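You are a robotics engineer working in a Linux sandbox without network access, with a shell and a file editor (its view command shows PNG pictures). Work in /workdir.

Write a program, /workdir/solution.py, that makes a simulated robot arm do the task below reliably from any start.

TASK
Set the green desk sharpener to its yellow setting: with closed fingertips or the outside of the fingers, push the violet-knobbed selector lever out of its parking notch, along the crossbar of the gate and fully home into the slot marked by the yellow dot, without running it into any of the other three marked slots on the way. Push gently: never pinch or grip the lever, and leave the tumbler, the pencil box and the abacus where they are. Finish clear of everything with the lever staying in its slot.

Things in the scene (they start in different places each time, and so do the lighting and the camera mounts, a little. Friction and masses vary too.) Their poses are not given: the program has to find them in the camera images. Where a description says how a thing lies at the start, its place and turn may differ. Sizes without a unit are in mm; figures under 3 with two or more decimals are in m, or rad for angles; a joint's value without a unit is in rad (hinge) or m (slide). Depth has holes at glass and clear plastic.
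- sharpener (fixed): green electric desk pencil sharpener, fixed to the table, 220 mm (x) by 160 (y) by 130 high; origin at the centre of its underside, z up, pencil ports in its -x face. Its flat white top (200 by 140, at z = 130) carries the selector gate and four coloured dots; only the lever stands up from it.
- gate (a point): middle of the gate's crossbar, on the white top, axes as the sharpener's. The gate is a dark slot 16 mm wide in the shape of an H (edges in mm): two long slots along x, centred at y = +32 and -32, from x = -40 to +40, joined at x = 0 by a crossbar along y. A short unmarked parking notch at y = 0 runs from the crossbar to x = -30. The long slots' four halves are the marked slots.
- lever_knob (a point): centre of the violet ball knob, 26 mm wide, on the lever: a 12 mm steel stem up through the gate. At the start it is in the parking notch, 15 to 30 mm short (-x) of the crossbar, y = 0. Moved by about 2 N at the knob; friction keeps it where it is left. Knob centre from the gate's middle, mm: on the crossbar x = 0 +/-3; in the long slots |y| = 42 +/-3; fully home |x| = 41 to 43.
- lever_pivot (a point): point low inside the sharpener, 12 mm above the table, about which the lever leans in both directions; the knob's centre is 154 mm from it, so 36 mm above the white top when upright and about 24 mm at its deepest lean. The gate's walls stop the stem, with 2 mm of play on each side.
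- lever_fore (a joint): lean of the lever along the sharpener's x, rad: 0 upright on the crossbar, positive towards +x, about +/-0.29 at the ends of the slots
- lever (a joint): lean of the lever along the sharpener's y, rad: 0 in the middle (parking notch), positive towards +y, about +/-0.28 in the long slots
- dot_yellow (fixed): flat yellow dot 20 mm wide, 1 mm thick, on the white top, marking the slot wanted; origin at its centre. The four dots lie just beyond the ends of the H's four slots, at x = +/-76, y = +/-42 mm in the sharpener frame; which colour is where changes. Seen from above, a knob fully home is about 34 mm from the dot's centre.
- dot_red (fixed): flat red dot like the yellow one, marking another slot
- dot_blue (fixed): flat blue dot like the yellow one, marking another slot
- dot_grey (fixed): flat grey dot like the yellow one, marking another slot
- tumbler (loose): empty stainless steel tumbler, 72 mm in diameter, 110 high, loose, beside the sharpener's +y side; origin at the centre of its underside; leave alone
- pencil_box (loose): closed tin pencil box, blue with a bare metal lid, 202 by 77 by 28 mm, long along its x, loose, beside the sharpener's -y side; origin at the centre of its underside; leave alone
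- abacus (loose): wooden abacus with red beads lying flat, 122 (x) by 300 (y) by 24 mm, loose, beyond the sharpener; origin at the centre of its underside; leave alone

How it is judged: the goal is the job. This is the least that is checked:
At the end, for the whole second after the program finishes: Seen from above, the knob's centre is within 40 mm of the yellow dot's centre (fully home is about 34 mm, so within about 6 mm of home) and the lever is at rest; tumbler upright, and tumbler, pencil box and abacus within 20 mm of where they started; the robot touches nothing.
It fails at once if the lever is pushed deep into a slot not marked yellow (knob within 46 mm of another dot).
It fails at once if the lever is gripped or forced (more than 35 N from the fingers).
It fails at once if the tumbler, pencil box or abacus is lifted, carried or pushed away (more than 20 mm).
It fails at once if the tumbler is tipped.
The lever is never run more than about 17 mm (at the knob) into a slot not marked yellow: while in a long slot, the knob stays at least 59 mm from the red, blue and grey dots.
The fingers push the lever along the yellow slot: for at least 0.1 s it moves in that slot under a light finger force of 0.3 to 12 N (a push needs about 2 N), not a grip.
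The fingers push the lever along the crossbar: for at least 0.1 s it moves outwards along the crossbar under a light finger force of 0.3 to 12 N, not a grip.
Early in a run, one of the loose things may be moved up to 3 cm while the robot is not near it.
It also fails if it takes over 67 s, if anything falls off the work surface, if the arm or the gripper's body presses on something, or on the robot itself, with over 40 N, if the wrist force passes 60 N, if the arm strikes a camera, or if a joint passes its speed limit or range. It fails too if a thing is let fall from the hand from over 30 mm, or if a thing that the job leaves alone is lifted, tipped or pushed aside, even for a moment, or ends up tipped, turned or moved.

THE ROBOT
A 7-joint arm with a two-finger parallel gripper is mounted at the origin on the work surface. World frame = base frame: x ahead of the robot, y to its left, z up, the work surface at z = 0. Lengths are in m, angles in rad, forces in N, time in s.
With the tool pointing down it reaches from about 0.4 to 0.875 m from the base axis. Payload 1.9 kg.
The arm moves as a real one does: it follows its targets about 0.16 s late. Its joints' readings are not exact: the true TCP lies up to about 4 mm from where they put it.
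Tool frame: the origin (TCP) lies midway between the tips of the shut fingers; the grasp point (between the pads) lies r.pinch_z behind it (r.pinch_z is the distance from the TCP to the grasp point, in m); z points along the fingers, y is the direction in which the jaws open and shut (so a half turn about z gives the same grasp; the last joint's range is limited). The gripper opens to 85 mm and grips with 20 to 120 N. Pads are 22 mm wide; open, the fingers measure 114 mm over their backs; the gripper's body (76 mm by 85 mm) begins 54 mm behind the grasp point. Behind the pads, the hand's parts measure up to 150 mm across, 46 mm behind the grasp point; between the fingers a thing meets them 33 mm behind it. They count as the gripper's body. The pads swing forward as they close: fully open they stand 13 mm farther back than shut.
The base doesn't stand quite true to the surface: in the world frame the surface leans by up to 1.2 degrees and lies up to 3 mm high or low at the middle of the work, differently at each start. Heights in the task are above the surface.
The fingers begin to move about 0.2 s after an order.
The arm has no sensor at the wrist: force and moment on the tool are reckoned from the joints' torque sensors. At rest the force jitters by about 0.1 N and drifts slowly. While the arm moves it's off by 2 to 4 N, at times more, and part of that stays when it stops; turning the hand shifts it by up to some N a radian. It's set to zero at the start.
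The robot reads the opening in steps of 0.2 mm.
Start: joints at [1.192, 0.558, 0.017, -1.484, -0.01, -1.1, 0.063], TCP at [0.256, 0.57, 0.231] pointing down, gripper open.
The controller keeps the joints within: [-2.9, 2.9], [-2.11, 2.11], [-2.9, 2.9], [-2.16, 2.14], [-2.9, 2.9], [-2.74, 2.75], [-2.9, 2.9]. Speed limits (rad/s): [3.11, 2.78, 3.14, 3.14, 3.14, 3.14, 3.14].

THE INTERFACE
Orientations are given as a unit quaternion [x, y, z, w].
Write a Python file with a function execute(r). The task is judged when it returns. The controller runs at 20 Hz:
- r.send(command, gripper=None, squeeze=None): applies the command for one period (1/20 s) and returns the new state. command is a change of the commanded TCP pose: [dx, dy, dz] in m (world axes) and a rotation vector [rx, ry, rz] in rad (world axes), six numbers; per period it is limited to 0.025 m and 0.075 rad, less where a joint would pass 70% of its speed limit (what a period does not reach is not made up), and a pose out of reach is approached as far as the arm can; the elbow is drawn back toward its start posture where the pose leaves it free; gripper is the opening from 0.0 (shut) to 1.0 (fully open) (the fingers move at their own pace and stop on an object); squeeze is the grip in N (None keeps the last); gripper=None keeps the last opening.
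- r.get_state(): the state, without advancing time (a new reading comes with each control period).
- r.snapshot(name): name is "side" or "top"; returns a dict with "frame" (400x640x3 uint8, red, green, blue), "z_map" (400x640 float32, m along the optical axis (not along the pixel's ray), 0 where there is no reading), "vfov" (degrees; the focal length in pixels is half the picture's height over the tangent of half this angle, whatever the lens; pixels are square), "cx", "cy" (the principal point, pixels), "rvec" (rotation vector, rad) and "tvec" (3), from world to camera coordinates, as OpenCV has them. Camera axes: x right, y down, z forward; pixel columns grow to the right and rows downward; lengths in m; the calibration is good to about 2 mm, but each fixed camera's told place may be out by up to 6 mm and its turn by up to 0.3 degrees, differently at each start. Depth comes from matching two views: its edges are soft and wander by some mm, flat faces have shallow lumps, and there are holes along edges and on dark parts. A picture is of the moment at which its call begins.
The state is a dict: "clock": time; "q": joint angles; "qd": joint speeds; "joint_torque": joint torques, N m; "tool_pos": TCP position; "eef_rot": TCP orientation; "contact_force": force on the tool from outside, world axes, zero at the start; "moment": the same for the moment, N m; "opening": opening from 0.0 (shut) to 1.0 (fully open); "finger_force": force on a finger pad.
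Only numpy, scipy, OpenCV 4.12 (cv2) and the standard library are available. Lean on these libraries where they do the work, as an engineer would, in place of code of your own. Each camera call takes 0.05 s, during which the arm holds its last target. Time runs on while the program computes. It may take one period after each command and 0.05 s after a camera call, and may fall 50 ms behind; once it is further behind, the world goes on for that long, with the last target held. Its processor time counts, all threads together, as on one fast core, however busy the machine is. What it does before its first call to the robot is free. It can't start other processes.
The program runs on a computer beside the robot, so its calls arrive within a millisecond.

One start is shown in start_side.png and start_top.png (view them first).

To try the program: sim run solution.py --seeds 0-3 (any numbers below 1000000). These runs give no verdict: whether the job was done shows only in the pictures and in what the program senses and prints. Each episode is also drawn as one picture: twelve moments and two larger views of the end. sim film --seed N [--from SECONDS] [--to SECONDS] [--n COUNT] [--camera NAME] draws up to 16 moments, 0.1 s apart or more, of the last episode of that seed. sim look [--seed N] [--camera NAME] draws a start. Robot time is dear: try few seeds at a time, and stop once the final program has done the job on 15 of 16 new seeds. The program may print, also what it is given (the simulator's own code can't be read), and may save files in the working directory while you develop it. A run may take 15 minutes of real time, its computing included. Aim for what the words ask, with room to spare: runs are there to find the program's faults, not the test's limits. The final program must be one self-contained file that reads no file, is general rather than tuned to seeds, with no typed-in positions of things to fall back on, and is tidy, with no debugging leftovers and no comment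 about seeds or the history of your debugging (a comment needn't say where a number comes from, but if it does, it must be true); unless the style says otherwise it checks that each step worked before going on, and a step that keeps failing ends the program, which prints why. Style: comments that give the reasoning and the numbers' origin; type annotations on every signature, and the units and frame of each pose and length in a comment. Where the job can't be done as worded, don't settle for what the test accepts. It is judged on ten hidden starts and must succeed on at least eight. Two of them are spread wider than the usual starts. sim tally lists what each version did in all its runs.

View /workdir/start_side.png

View /workdir/start_top.png

```bash
cd /workdir; ls -la; sim --help; sim run --help; sim look --help; sim film --help; python3 -c "import cv2, scipy; print(cv2.__version__, scipy.__version__)"; nproc
```

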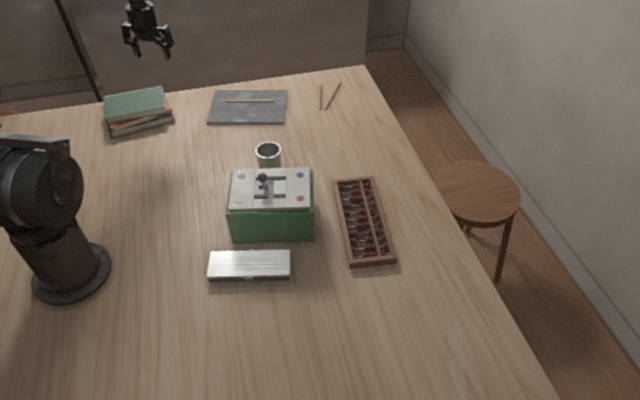

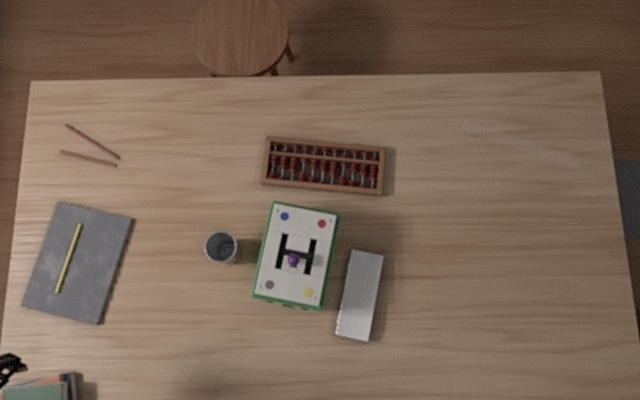

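```text
total 640
drwxr-xr-x  3 agent agent   4096 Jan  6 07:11 .
drwxr-xr-x 23 root  root    4096 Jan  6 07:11 ..
drwxr-xr-x  2 agent agent   4096 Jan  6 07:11 pics
-rw-r--r--  1 agent agent 307284 Jan  1  1970 start_side.png
-rw-r--r--  1 agent agent 330044 Jan  1  1970 start_top.png
usage: sim [-h] {run,look,film,tally} ...

positional arguments:
  {run,look,film,tally}

options:
  -h, --help            show this help message and exit
usage: sim run [-h] [--seeds SEEDS] [--film] program

positional arguments:
  program

options:
  -h, --help     show this help message and exit
  --seeds SEEDS
  --film
usage: sim look [-h] [--seed SEED] [--camera CAMERA]

options:
  -h, --help       show this help message and exit
  --seed SEED
  --camera CAMERA
usage: sim film [-h] [--seed SEED] [--from START] [--to STOP] [--n N]
                [--camera CAMERA]

options:
  -h, --help       show this help message and exit
  --seed SEED
  --from START
  --to STOP
  --n N
  --camera CAMERA
4.12.0 1.16.1
4
```

```bash
cd /workdir; mkdir -p data; cat > grab.py <<'E'
import numpy as np, pickle, time, os
def execute(r):
    s=r.get_state()
    print({k:np.round(v,4).tolist() for k,v in s.items()}, r.pinch_z, [a for a in dir(r) if not a.startswith('_')])
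    out={'state':s,'top':[r.snapshot('top') for _ in range(4)],'side':[r.snapshot('side') for _ in range(4)]}
    n=len(os.listdir('data'))
    name='data/g_%.4f.pkl'%out['top'][0]['tvec'][0]
    pickle.dump(out,open(name,'wb')); print(name)
    for c in('top','side'): print({k:v for k,v in out[c][0].items() if k not in('frame','z_map')})
E
sim run grab.py --seeds 0-5; ls data pics
```

```text
seed 0: ran (1.7 s)
  peaks (forces smoothed over 0.04 s; joint_speed as a share of its limit): {'wrist_N': 0.13, 'joint_speed': 0.0}
  printed:
    {'clock': 0.0, 'q': [1.1922, 0.5589, 0.0174, -1.4848, -0.0102, -1.0996, 0.0626], 'qd': [-0.0019, -0.0028, -0.0012, 0.0, 0.0006, 0.0015, 0.0004], 'joint_torque': [-0.1458, -76.8521, -2.5446, 19.638, -0.7243, -0.0285, 0.0137], 'tool_pos': [0.2557, 0.5699, 0.2304], 'eef_rot': [0.8395, 0.5434, -0.0007, 0.0004], 'contact_force': [0.0, 0.0, 0.0], 'moment': [-0.002, -0.0013, -0.0031], 'finger_force': 0.0, 'opening': 1.0008} 0.0187 ['Unreachable', 'get_state', 'pinch_z', 'send', 'snapshot']
    data/g_-0.0310.pkl
    {'vfov': 42.97946629402491, 'cx': 320.39761424924546, 'cy': 196.88495397428036, 'rvec': array([ 2.10485994, -2.12223175,  0.20052431]), 'tvec': array([-0.03098224,  0.64796402,  1.1357716 ])}
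    {'vfov': 46.4815906749732, 'cx': 325.1570130411035, 'cy': 197.4037078790667, 'rvec': array([ 2.36026175, -0.26099293,  0.10855543]), 'tvec': array([-0.62973326,  0.15829401,  1.1489469 ])}
seed 1: ran (1.7 s)
  peaks (forces smoothed over 0.04 s; joint_speed as a share of its limit): {'wrist_N': 0.02, 'joint_speed': 0.0}
  printed:
    {'clock': 0.0, 'q': [1.1922, 0.5589, 0.0174, -1.4848, -0.0102, -1.0996, 0.0626], 'qd': [-0.0014, 0.0001, 0.0017, 0.0017, 0.0011, 0.0018, 0.0008], 'joint_torque': [-0.8699, -50.0717, -2.6583, 19.8805, -0.7391, 0.016, 0.0135], 'tool_pos': [0.2557, 0.57, 0.2304], 'eef_rot': [0.8394, 0.5434, -0.0007, 0.0004], 'contact_force': [0.0, 0.0, 0.0], 'moment': [0.003, -0.0069, 0.002], 'finger_force': 0.0, 'opening': 1.0008} 0.0187 ['Unreachable', 'get_state', 'pinch_z', 'send', 'snapshot']
    data/g_0.0068.pkl
    {'vfov': 42.97946629402491, 'cx': 320.39761424924546, 'cy': 196.88495397428036, 'rvec': array([ 2.075225  , -2.16436892,  0.19788241]), 'tvec': array([0.0067905 , 0.64579861, 1.16175424])}
    {'vfov': 46.4815906749732, 'cx': 325.1570130411035, 'cy': 197.4037078790667, 'rvec': array([ 2.37974477, -0.31175172,  0.07253818]), 'tvec': array([-0.61893974,  0.19195409,  1.15751655])}
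seed 2: ran (1.7 s)
  peaks (forces smoothed over 0.04 s; joint_speed as a share of its limit): {'wrist_N': 0.19, 'joint_speed': 0.0}
  printed:
    {'clock': 0.0, 'q': [1.1922, 0.5589, 0.0174, -1.4848, -0.0102, -1.0996, 0.0626], 'qd': [0.0008, -0.0016, 0.0012, -0.002, 0.0011, 0.0011, 0.0003], 'joint_torque': [0.0291, -77.1158, -2.529, 19.5853, -0.7134, -0.0353, -0.0025], 'tool_pos': [0.2557, 0.57, 0.2304], 'eef_rot': [0.8394, 0.5434, -0.0007, 0.0004], 'contact_force': [0.0, 0.0, 0.0], 'moment': [0.0008, 0.004, -0.0022], 'finger_force': 0.0, 'opening': 1.0008} 0.0187 ['Unreachable', 'get_state', 'pinch_z', 'send', 'snapshot']
    data/g_0.0379.pkl
    {'vfov': 42.97946629402491, 'cx': 320.39761424924546, 'cy': 196.88495397428036, 'rvec': array([ 1.99079829, -2.22847268,  0.21744971]), 'tvec': array([0.03785787, 0.64974981, 1.15460645])}
    {'vfov': 46.4815906749732, 'cx': 325.1570130411035, 'cy': 197.4037078790667, 'rvec': array([ 2.38819835, -0.28653235,  0.12482659]), 'tvec': array([-0.64072814,  0.16081374,  1.1538825 ])}
seed 3: ran (1.7 s)
  peaks (forces smoothed over 0.04 s; joint_speed as a share of its limit): {'wrist_N': 0.16, 'joint_speed': 0.0}
  printed:
    {'clock': 0.0, 'q': [1.1922, 0.5589, 0.0174, -1.4848, -0.0102, -1.0996, 0.0626], 'qd': [-0.0001, -0.0014, -0.0004, -0.0017, -0.0002, -0.0011, -0.0002], 'joint_torque': [0.9482, -76.9988, -2.1876, 19.5882, -0.6782, -0.0226, 0.0165], 'tool_pos': [0.2557, 0.5699, 0.2304], 'eef_rot': [0.8395, 0.5434, -0.0007, 0.0004], 'contact_force': [0.0, 0.0, 0.0], 'moment': [-0.002, -0.0028, -0.0043], 'finger_force': 0.0, 'opening': 1.0008} 0.0187 ['Unreachable', 'get_state', 'pinch_z', 'send', 'snapshot']
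    data/g_-0.0230.pkl
    {'vfov': 42.97946629402491, 'cx': 320.39761424924546, 'cy': 196.88495397428036, 'rvec': array([ 2.13807918, -2.09121638,  0.18835476]), 'tvec': array([-0.02295967,  0.62500091,  1.16111053])}
    {'vfov': 46.4815906749732, 'cx': 325.1570130411035, 'cy': 197.4037078790667, 'rvec': array([ 2.37264981, -0.26933082,  0.14317742]), 'tvec': array([-0.61734196,  0.15312981,  1.11759341])}
seed 4: ran (1.7 s)
  peaks (forces smoothed over 0.04 s; joint_speed as a share of its limit): {'wrist_N': 0.13, 'joint_speed': 0.0}
  printed:
    {'clock': 0.0, 'q': [1.1922, 0.5589, 0.0174, -1.4848, -0.0102, -1.0996, 0.0626], 'qd': [-0.0005, -0.0008, -0.0007, 0.0004, 0.0006, -0.0001, -0.0002], 'joint_torque': [-0.6145, -77.057, -2.5819, 19.8728, -0.7448, 0.0322, -0.006], 'tool_pos': [0.2557, 0.57, 0.2304], 'eef_rot': [0.8394, 0.5434, -0.0007, 0.0004], 'contact_force': [0.0, 0.0, 0.0], 'moment': [0.0079, -0.0057, 0.0085], 'finger_force': 0.0, 'opening': 1.0008} 0.0187 ['Unreachable', 'get_state', 'pinch_z', 'send', 'snapshot']
    data/g_-0.0748.pkl
    {'vfov': 42.97946629402491, 'cx': 320.39761424924546, 'cy': 196.88495397428036, 'rvec': array([ 2.21224976, -2.01766192,  0.20489747]), 'tvec': array([-0.07483618,  0.64430504,  1.16461226])}
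    {'vfov': 46.4815906749732, 'cx': 325.1570130411035, 'cy': 197.4037078790667, 'rvec': array([ 2.3925854 , -0.21097054,  0.0663089 ]), 'tvec': array([-0.60765432,  0.14090416,  1.20705256])}
seed 5: ran (1.7 s)
  peaks (forces smoothed over 0.04 s; joint_speed as a share of its limit): {'wrist_N': 0.2, 'joint_speed': 0.0}
  printed:
    {'clock': 0.0, 'q': [1.1922, 0.5589, 0.0174, -1.4849, -0.0102, -1.0996, 0.0626], 'qd': [-0.001, -0.0047, 0.0007, -0.0003, 0.0004, -0.0024, -0.0006], 'joint_torque': [-0.1864, -76.9092, -2.6067, 19.5427, -0.7323, -0.044, 0.0197], 'tool_pos': [0.2556, 0.5699, 0.2304], 'eef_rot': [0.8394, 0.5434, -0.0007, 0.0004], 'contact_force': [0.0, 0.0, 0.0], 'moment': [-0.0007, 0.0018, 0.0029], 'finger_force': 0.0, 'opening': 1.0008} 0.0187 ['Unreachable', 'get_state', 'pinch_z', 'send', 'snapshot']
    data/g_-0.0235.pkl
    {'vfov': 42.97946629402491, 'cx': 320.39761424924546, 'cy': 196.88495397428036, 'rvec': array([ 2.10290278, -2.13697529,  0.20688788]), 'tvec': array([-0.0234916 ,  0.63780585,  1.14809627])}
    {'vfov': 46.4815906749732, 'cx': 325.1570130411035, 'cy': 197.4037078790667, 'rvec': array([ 2.34684605, -0.31202605,  0.09644159]), 'tvec': array([-0.6109709 ,  0.20044301,  1.1517287 ])}
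6 run
data:
g_-0.0230.pkl
g_-0.0235.pkl
g_-0.0310.pkl
g_-0.0748.pkl
g_0.0068.pkl
g_0.0379.pkl

pics:
```

```bash
cd /workdir; cat > view.py <<'E'
import numpy as np, pickle, glob, cv2
def proj(s,p):
    R=cv2.Rodrigues(s['rvec'])[0]; c=R@p+s['tvec']; f=200/np.tan(np.radians(s['vfov']/2))
    return c[:2]/c[2]*f+[s['cx'],s['cy']]
def cloud(s,z=None):
    z=s['z_map'] if z is None else z
    R=cv2.Rodrigues(s['rvec'])[0]; f=200/np.tan(np.radians(s['vfov']/2))
    v,u=np.mgrid[:400,:640]
    c=np.stack([(u-s['cx'])/f*z,(v-s['cy'])/f*z,z],-1)
    return (c-s['tvec'])@R
if __name__=='__main__':
  rows=[]
  for fn in sorted(glob.glob('data/g_*')):
    d=pickle.load(open(fn,'rb')); row=[]
    for c in('top','side'):
        s=d[c][0]; P=cloud(s)
        R=cv2.Rodrigues(s['rvec'])[0]; print(c,-R.T@s['tvec'])
        m=(abs(P[...,2]-.13)<.015)&(s['z_map']>0)&(P[...,0]>.35)&(abs(P[...,1])<.4)
        ctr=np.median(P[m],0); print(fn,ctr)
        u,v=proj(s,ctr).astype(int)
        im=s['frame'][v-64:v+64,u-64:u+64,::-1]
        h=P[v-64:v+64,u-64:u+64,2]; hc=cv2.applyColorMap(np.clip((h-.11)/.08*255,0,255).astype(np.uint8),cv2.COLORMAP_JET); hc[s['z_map'][v-64:v+64,u-64:u+64]==0]=0
        row+=[cv2.resize(x,None,fx=3,fy=3,interpolation=cv2.INTER_NEAREST) for x in(im,hc)]
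    rows.append(np.hstack(row))
  cv2.imwrite('a.png',np.vstack(rows[:3]));cv2.imwrite('b.png',np.vstack(rows[3:]))
E
python3 view.py
```

View /workdir/a.png

View /workdir/b.png

```text
top [ 0.39336699 -0.02836115  1.2584868 ]
data/g_-0.0230.pkl [ 0.53443037 -0.12927198  0.12875353]
side [ 0.42270201 -0.77789403  0.9326193 ]
data/g_-0.0230.pkl [ 0.55356673 -0.1283561   0.12291835]
top [ 0.40437266 -0.03088779  1.24940062]
data/g_-0.0235.pkl [ 0.6012761  -0.00528592  0.12647716]
side [ 0.4447234  -0.80174701  0.94834839]
data/g_-0.0235.pkl [ 0.61016715 -0.01978769  0.13045096]
top [ 0.41189177 -0.04563632  1.24058732]
data/g_-0.0310.pkl [0.61099429 0.05030597 0.13562776]
side [ 0.46210026 -0.80682285  0.93658965]
data/g_-0.0310.pkl [0.61386198 0.03929629 0.1276253 ]
top [ 0.40988812 -0.02989044  1.26812833]
data/g_-0.0748.pkl [ 0.57632789 -0.01627653  0.1303295 ]
side [ 0.48844995 -0.80571953  0.97893122]
data/g_-0.0748.pkl [ 0.5831208  -0.03721005  0.13238448]
top [ 0.41484673 -0.01987073  1.26264889]
data/g_0.0068.pkl [0.52546736 0.10283414 0.12801149]
side [ 0.47722413 -0.78096918  0.96027163]
data/g_0.0068.pkl [0.56725127 0.08960755 0.12421922]
top [ 0.40094018 -0.02183355  1.2631288 ]
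data/g_0.0379.pkl [0.52004821 0.04181236 0.13346341]
side [ 0.4541988  -0.79158547  0.96692002]
data/g_0.0379.pkl [0.52599725 0.02978264 0.12993029]
```

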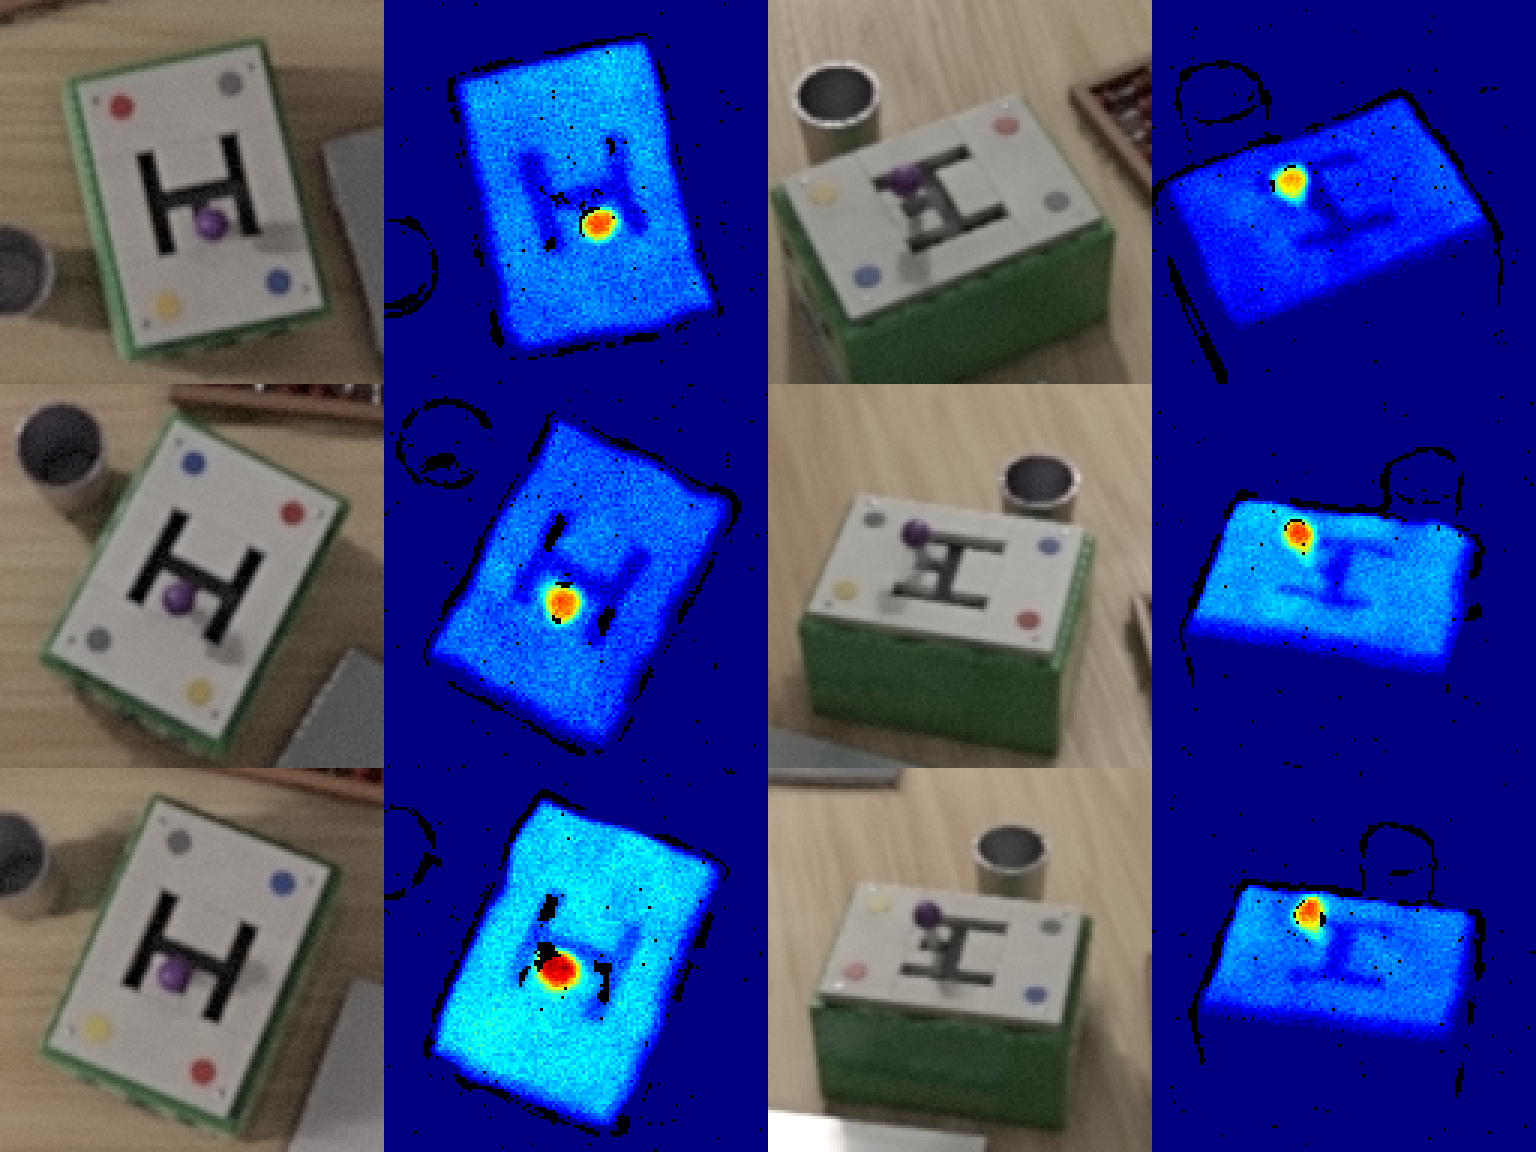

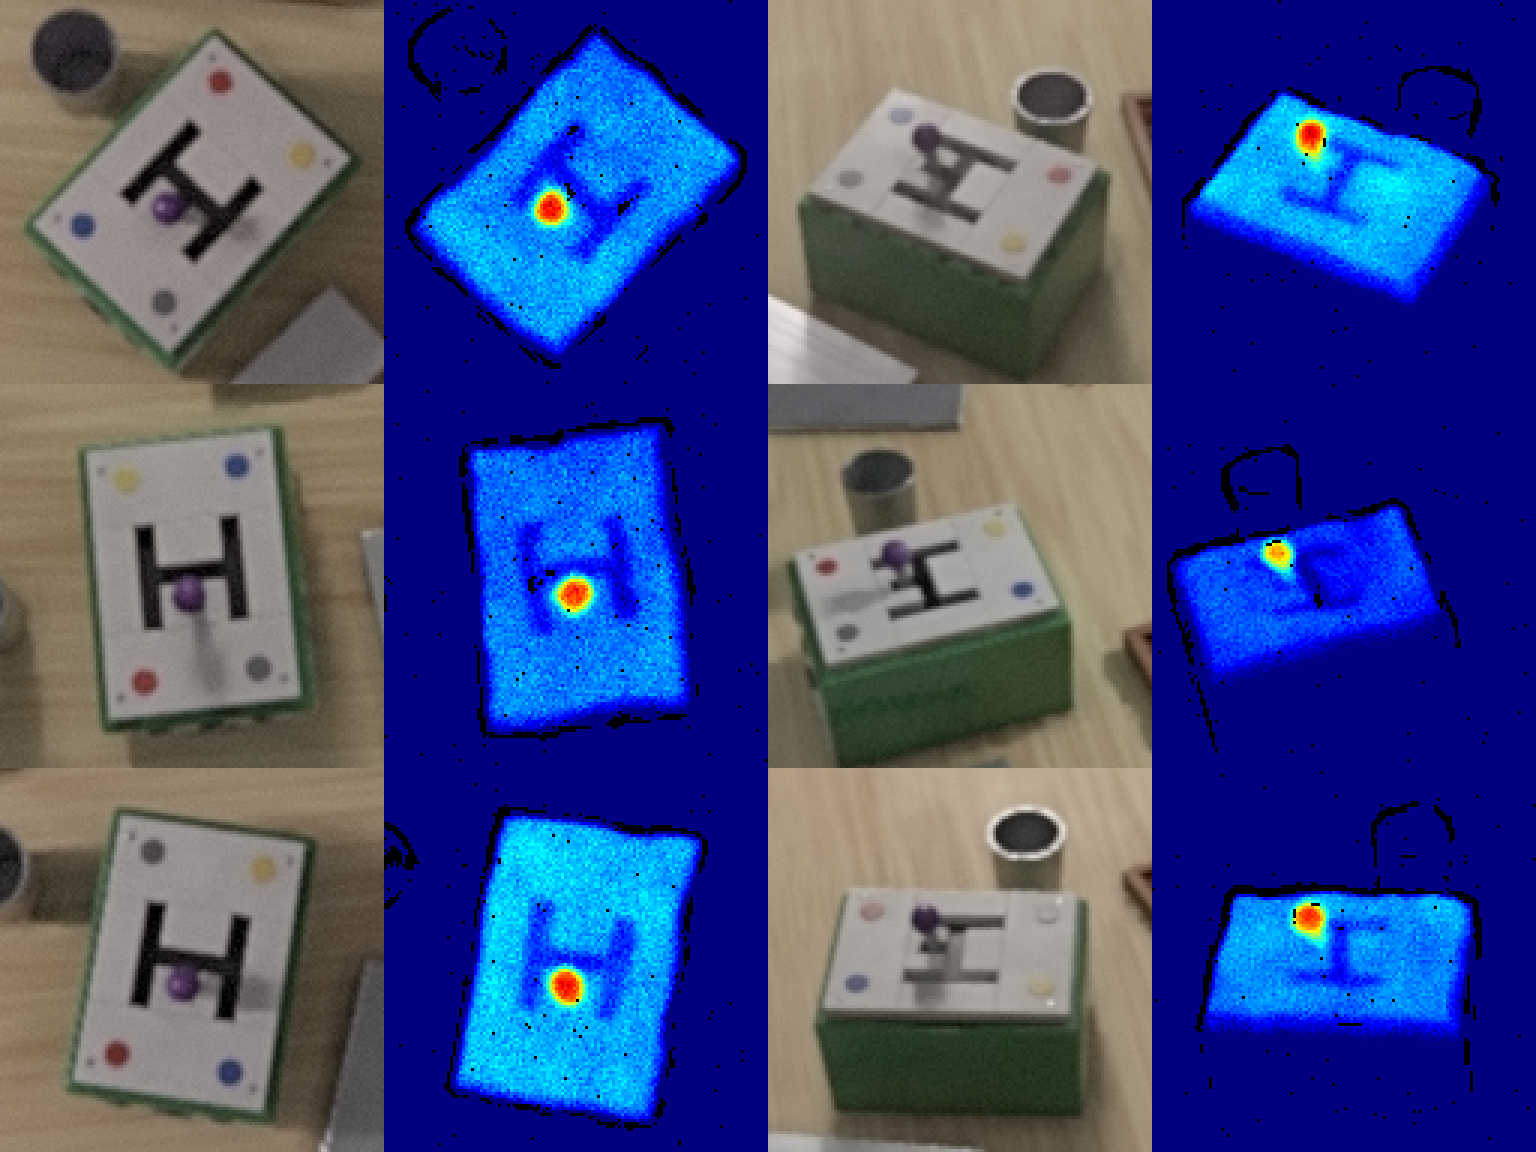

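```bash
cd /workdir; cat > p1.py <<'E'
import numpy as np, pickle, glob, cv2, time
from view import proj, cloud
from scipy.optimize import least_squares
np.set_printoptions(precision=1,suppress=True,linewidth=200)
def table(P,ok):
    Q=P[::4,::4][ok[::4,::4]]
    Q=Q[(abs(Q[:,2])<.03)&(np.hypot(Q[:,0],Q[:,1])<1.0)]
    A=np.c_[Q[:,:2],np.ones(len(Q))]
    return least_squares(lambda c:A@c-Q[:,2],np.zeros(3),jac=lambda c:A,loss='cauchy',f_scale=.002).x
ims=[]
for fn in sorted(glob.glob('data/g_*')):
    d=pickle.load(open(fn,'rb'))
    print(fn)
    for c in ('top','side'):
        s=d[c][0]
        Z=np.stack([x['z_map'] for x in d[c]]); z=np.median(Z,0); ok=(Z>0).all(0)
        P=cloud(s,z); pl=table(P,ok)
        h=P[...,2]-(P[...,0]*pl[0]+P[...,1]*pl[1]+pl[2])
        m=(ok&(abs(h-.13)<.012)).astype(np.uint8)
        m=cv2.morphologyEx(m,cv2.MORPH_OPEN,np.ones((3,3)))
        n,l,st,_=cv2.connectedComponentsWithStats(m); k=1+st[1:,4].argmax()
        rect=cv2.minAreaRect((P[l==k][:,:2]*1000).astype(np.float32))
        print(' ',c,'tilt deg',np.round(np.degrees(pl[:2]),2).tolist(),'z table at rect',round(1000*(pl@[rect[0][0]/1e3,rect[0][1]/1e3,1]),1),'h',np.median(h[l==k])*1000,np.array(rect[0]),np.array(rect[1]),round(rect[2],1), 'noise',np.std(Z[0][l==k]-Z[1][l==k])*1e3, np.std(d[c][0]['frame'].astype(float)-d[c][1]['frame']))
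        f=np.mean([x['frame'] for x in d[c]],0)
        vi=np.minimum(f[...,0],f[...,2])-f[...,1]
        u,v=proj(s,np.r_[np.array(rect[0])/1e3,.15]).astype(int)
        a=f[v-24:v+24,u-24:u+24,::-1].astype(np.uint8); b=cv2.applyColorMap(np.clip(vi[v-24:v+24,u-24:u+24]*4+60,0,255).astype(np.uint8),cv2.COLORMAP_JET)
        ims.append(cv2.resize(np.vstack([a,b]),None,fx=5,fy=5,interpolation=cv2.INTER_NEAREST))
cv2.imwrite('a.png',np.vstack([np.hstack(ims[0::2]),np.hstack(ims[1::2])]))
E
python3 p1.py
```

View /workdir/a.png

```text
data/g_-0.0230.pkl
  top tilt deg [1.08, 0.16] z table at rect -0.0 h 129.43479250184535 [ 534.8 -130.1] [211.  151.3] 12.4 noise 3.4894857 3.617431004784297
  side tilt deg [1.16, 0.03] z table at rect -6.1 h 128.6977309772822 [ 534.4 -130.2] [208.9 152.4] 12.9 noise 3.495986 2.6331138567587926
data/g_-0.0235.pkl
  top tilt deg [-0.04, 1.04] z table at rect -1.9 h 128.79863757905503 [603.1  -4.7] [149.2 207.7] 61.4 noise 3.444946 3.585842023586742
  side tilt deg [0.04, 1.16] z table at rect 2.6 h 129.09174414099513 [604.5  -4.4] [152.2 210.3] 63.3 noise 3.7523592 2.5499761709126267
data/g_-0.0310.pkl
  top tilt deg [-0.03, 0.73] z table at rect 7.1 h 129.06074586603353 [616.8  51.7] [150.6 210.4] 68.0 noise 3.4133332 3.5459269407161345
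  side tilt deg [-0.31, 0.8] z table at rect -1.0 h 129.1005737687185 [614.  55.] [157.7 208.8] 66.4 noise 4.235738 2.723959985946708
data/g_-0.0748.pkl
  top tilt deg [-0.8, -0.21] z table at rect 2.0 h 128.76845851226474 [580.2 -13.9] [151.5 209.9] 51.6 noise 3.5036104 3.6590406975822933
  side tilt deg [-0.82, -0.04] z table at rect 5.0 h 128.4940049787072 [582.5 -18.5] [151.4 203.6] 52.5 noise 4.105803 2.7158272282576554
data/g_0.0068.pkl
  top tilt deg [-1.02, 0.23] z table at rect -0.3 h 129.01995350965072 [528.7 103.6] [208. 152.] 5.2 noise 3.3649263 3.62394807652508
  side tilt deg [-1.11, -0.1] z table at rect -5.5 h 129.3120398644112 [534.3  97. ] [207.7 154.2] 4.8 noise 4.319317 2.5531692347819614
data/g_0.0379.pkl
  top tilt deg [0.35, 0.84] z table at rect 5.2 h 129.00405399583494 [521.2  43.7] [149.1 208.3] 74.4 noise 3.3279817 3.6527029018898904
  side tilt deg [0.46, 0.93] z table at rect 1.5 h 129.20535122228537 [522.   46.3] [153.7 208.5] 75.1 noise 4.0944295 2.784244075584375
```

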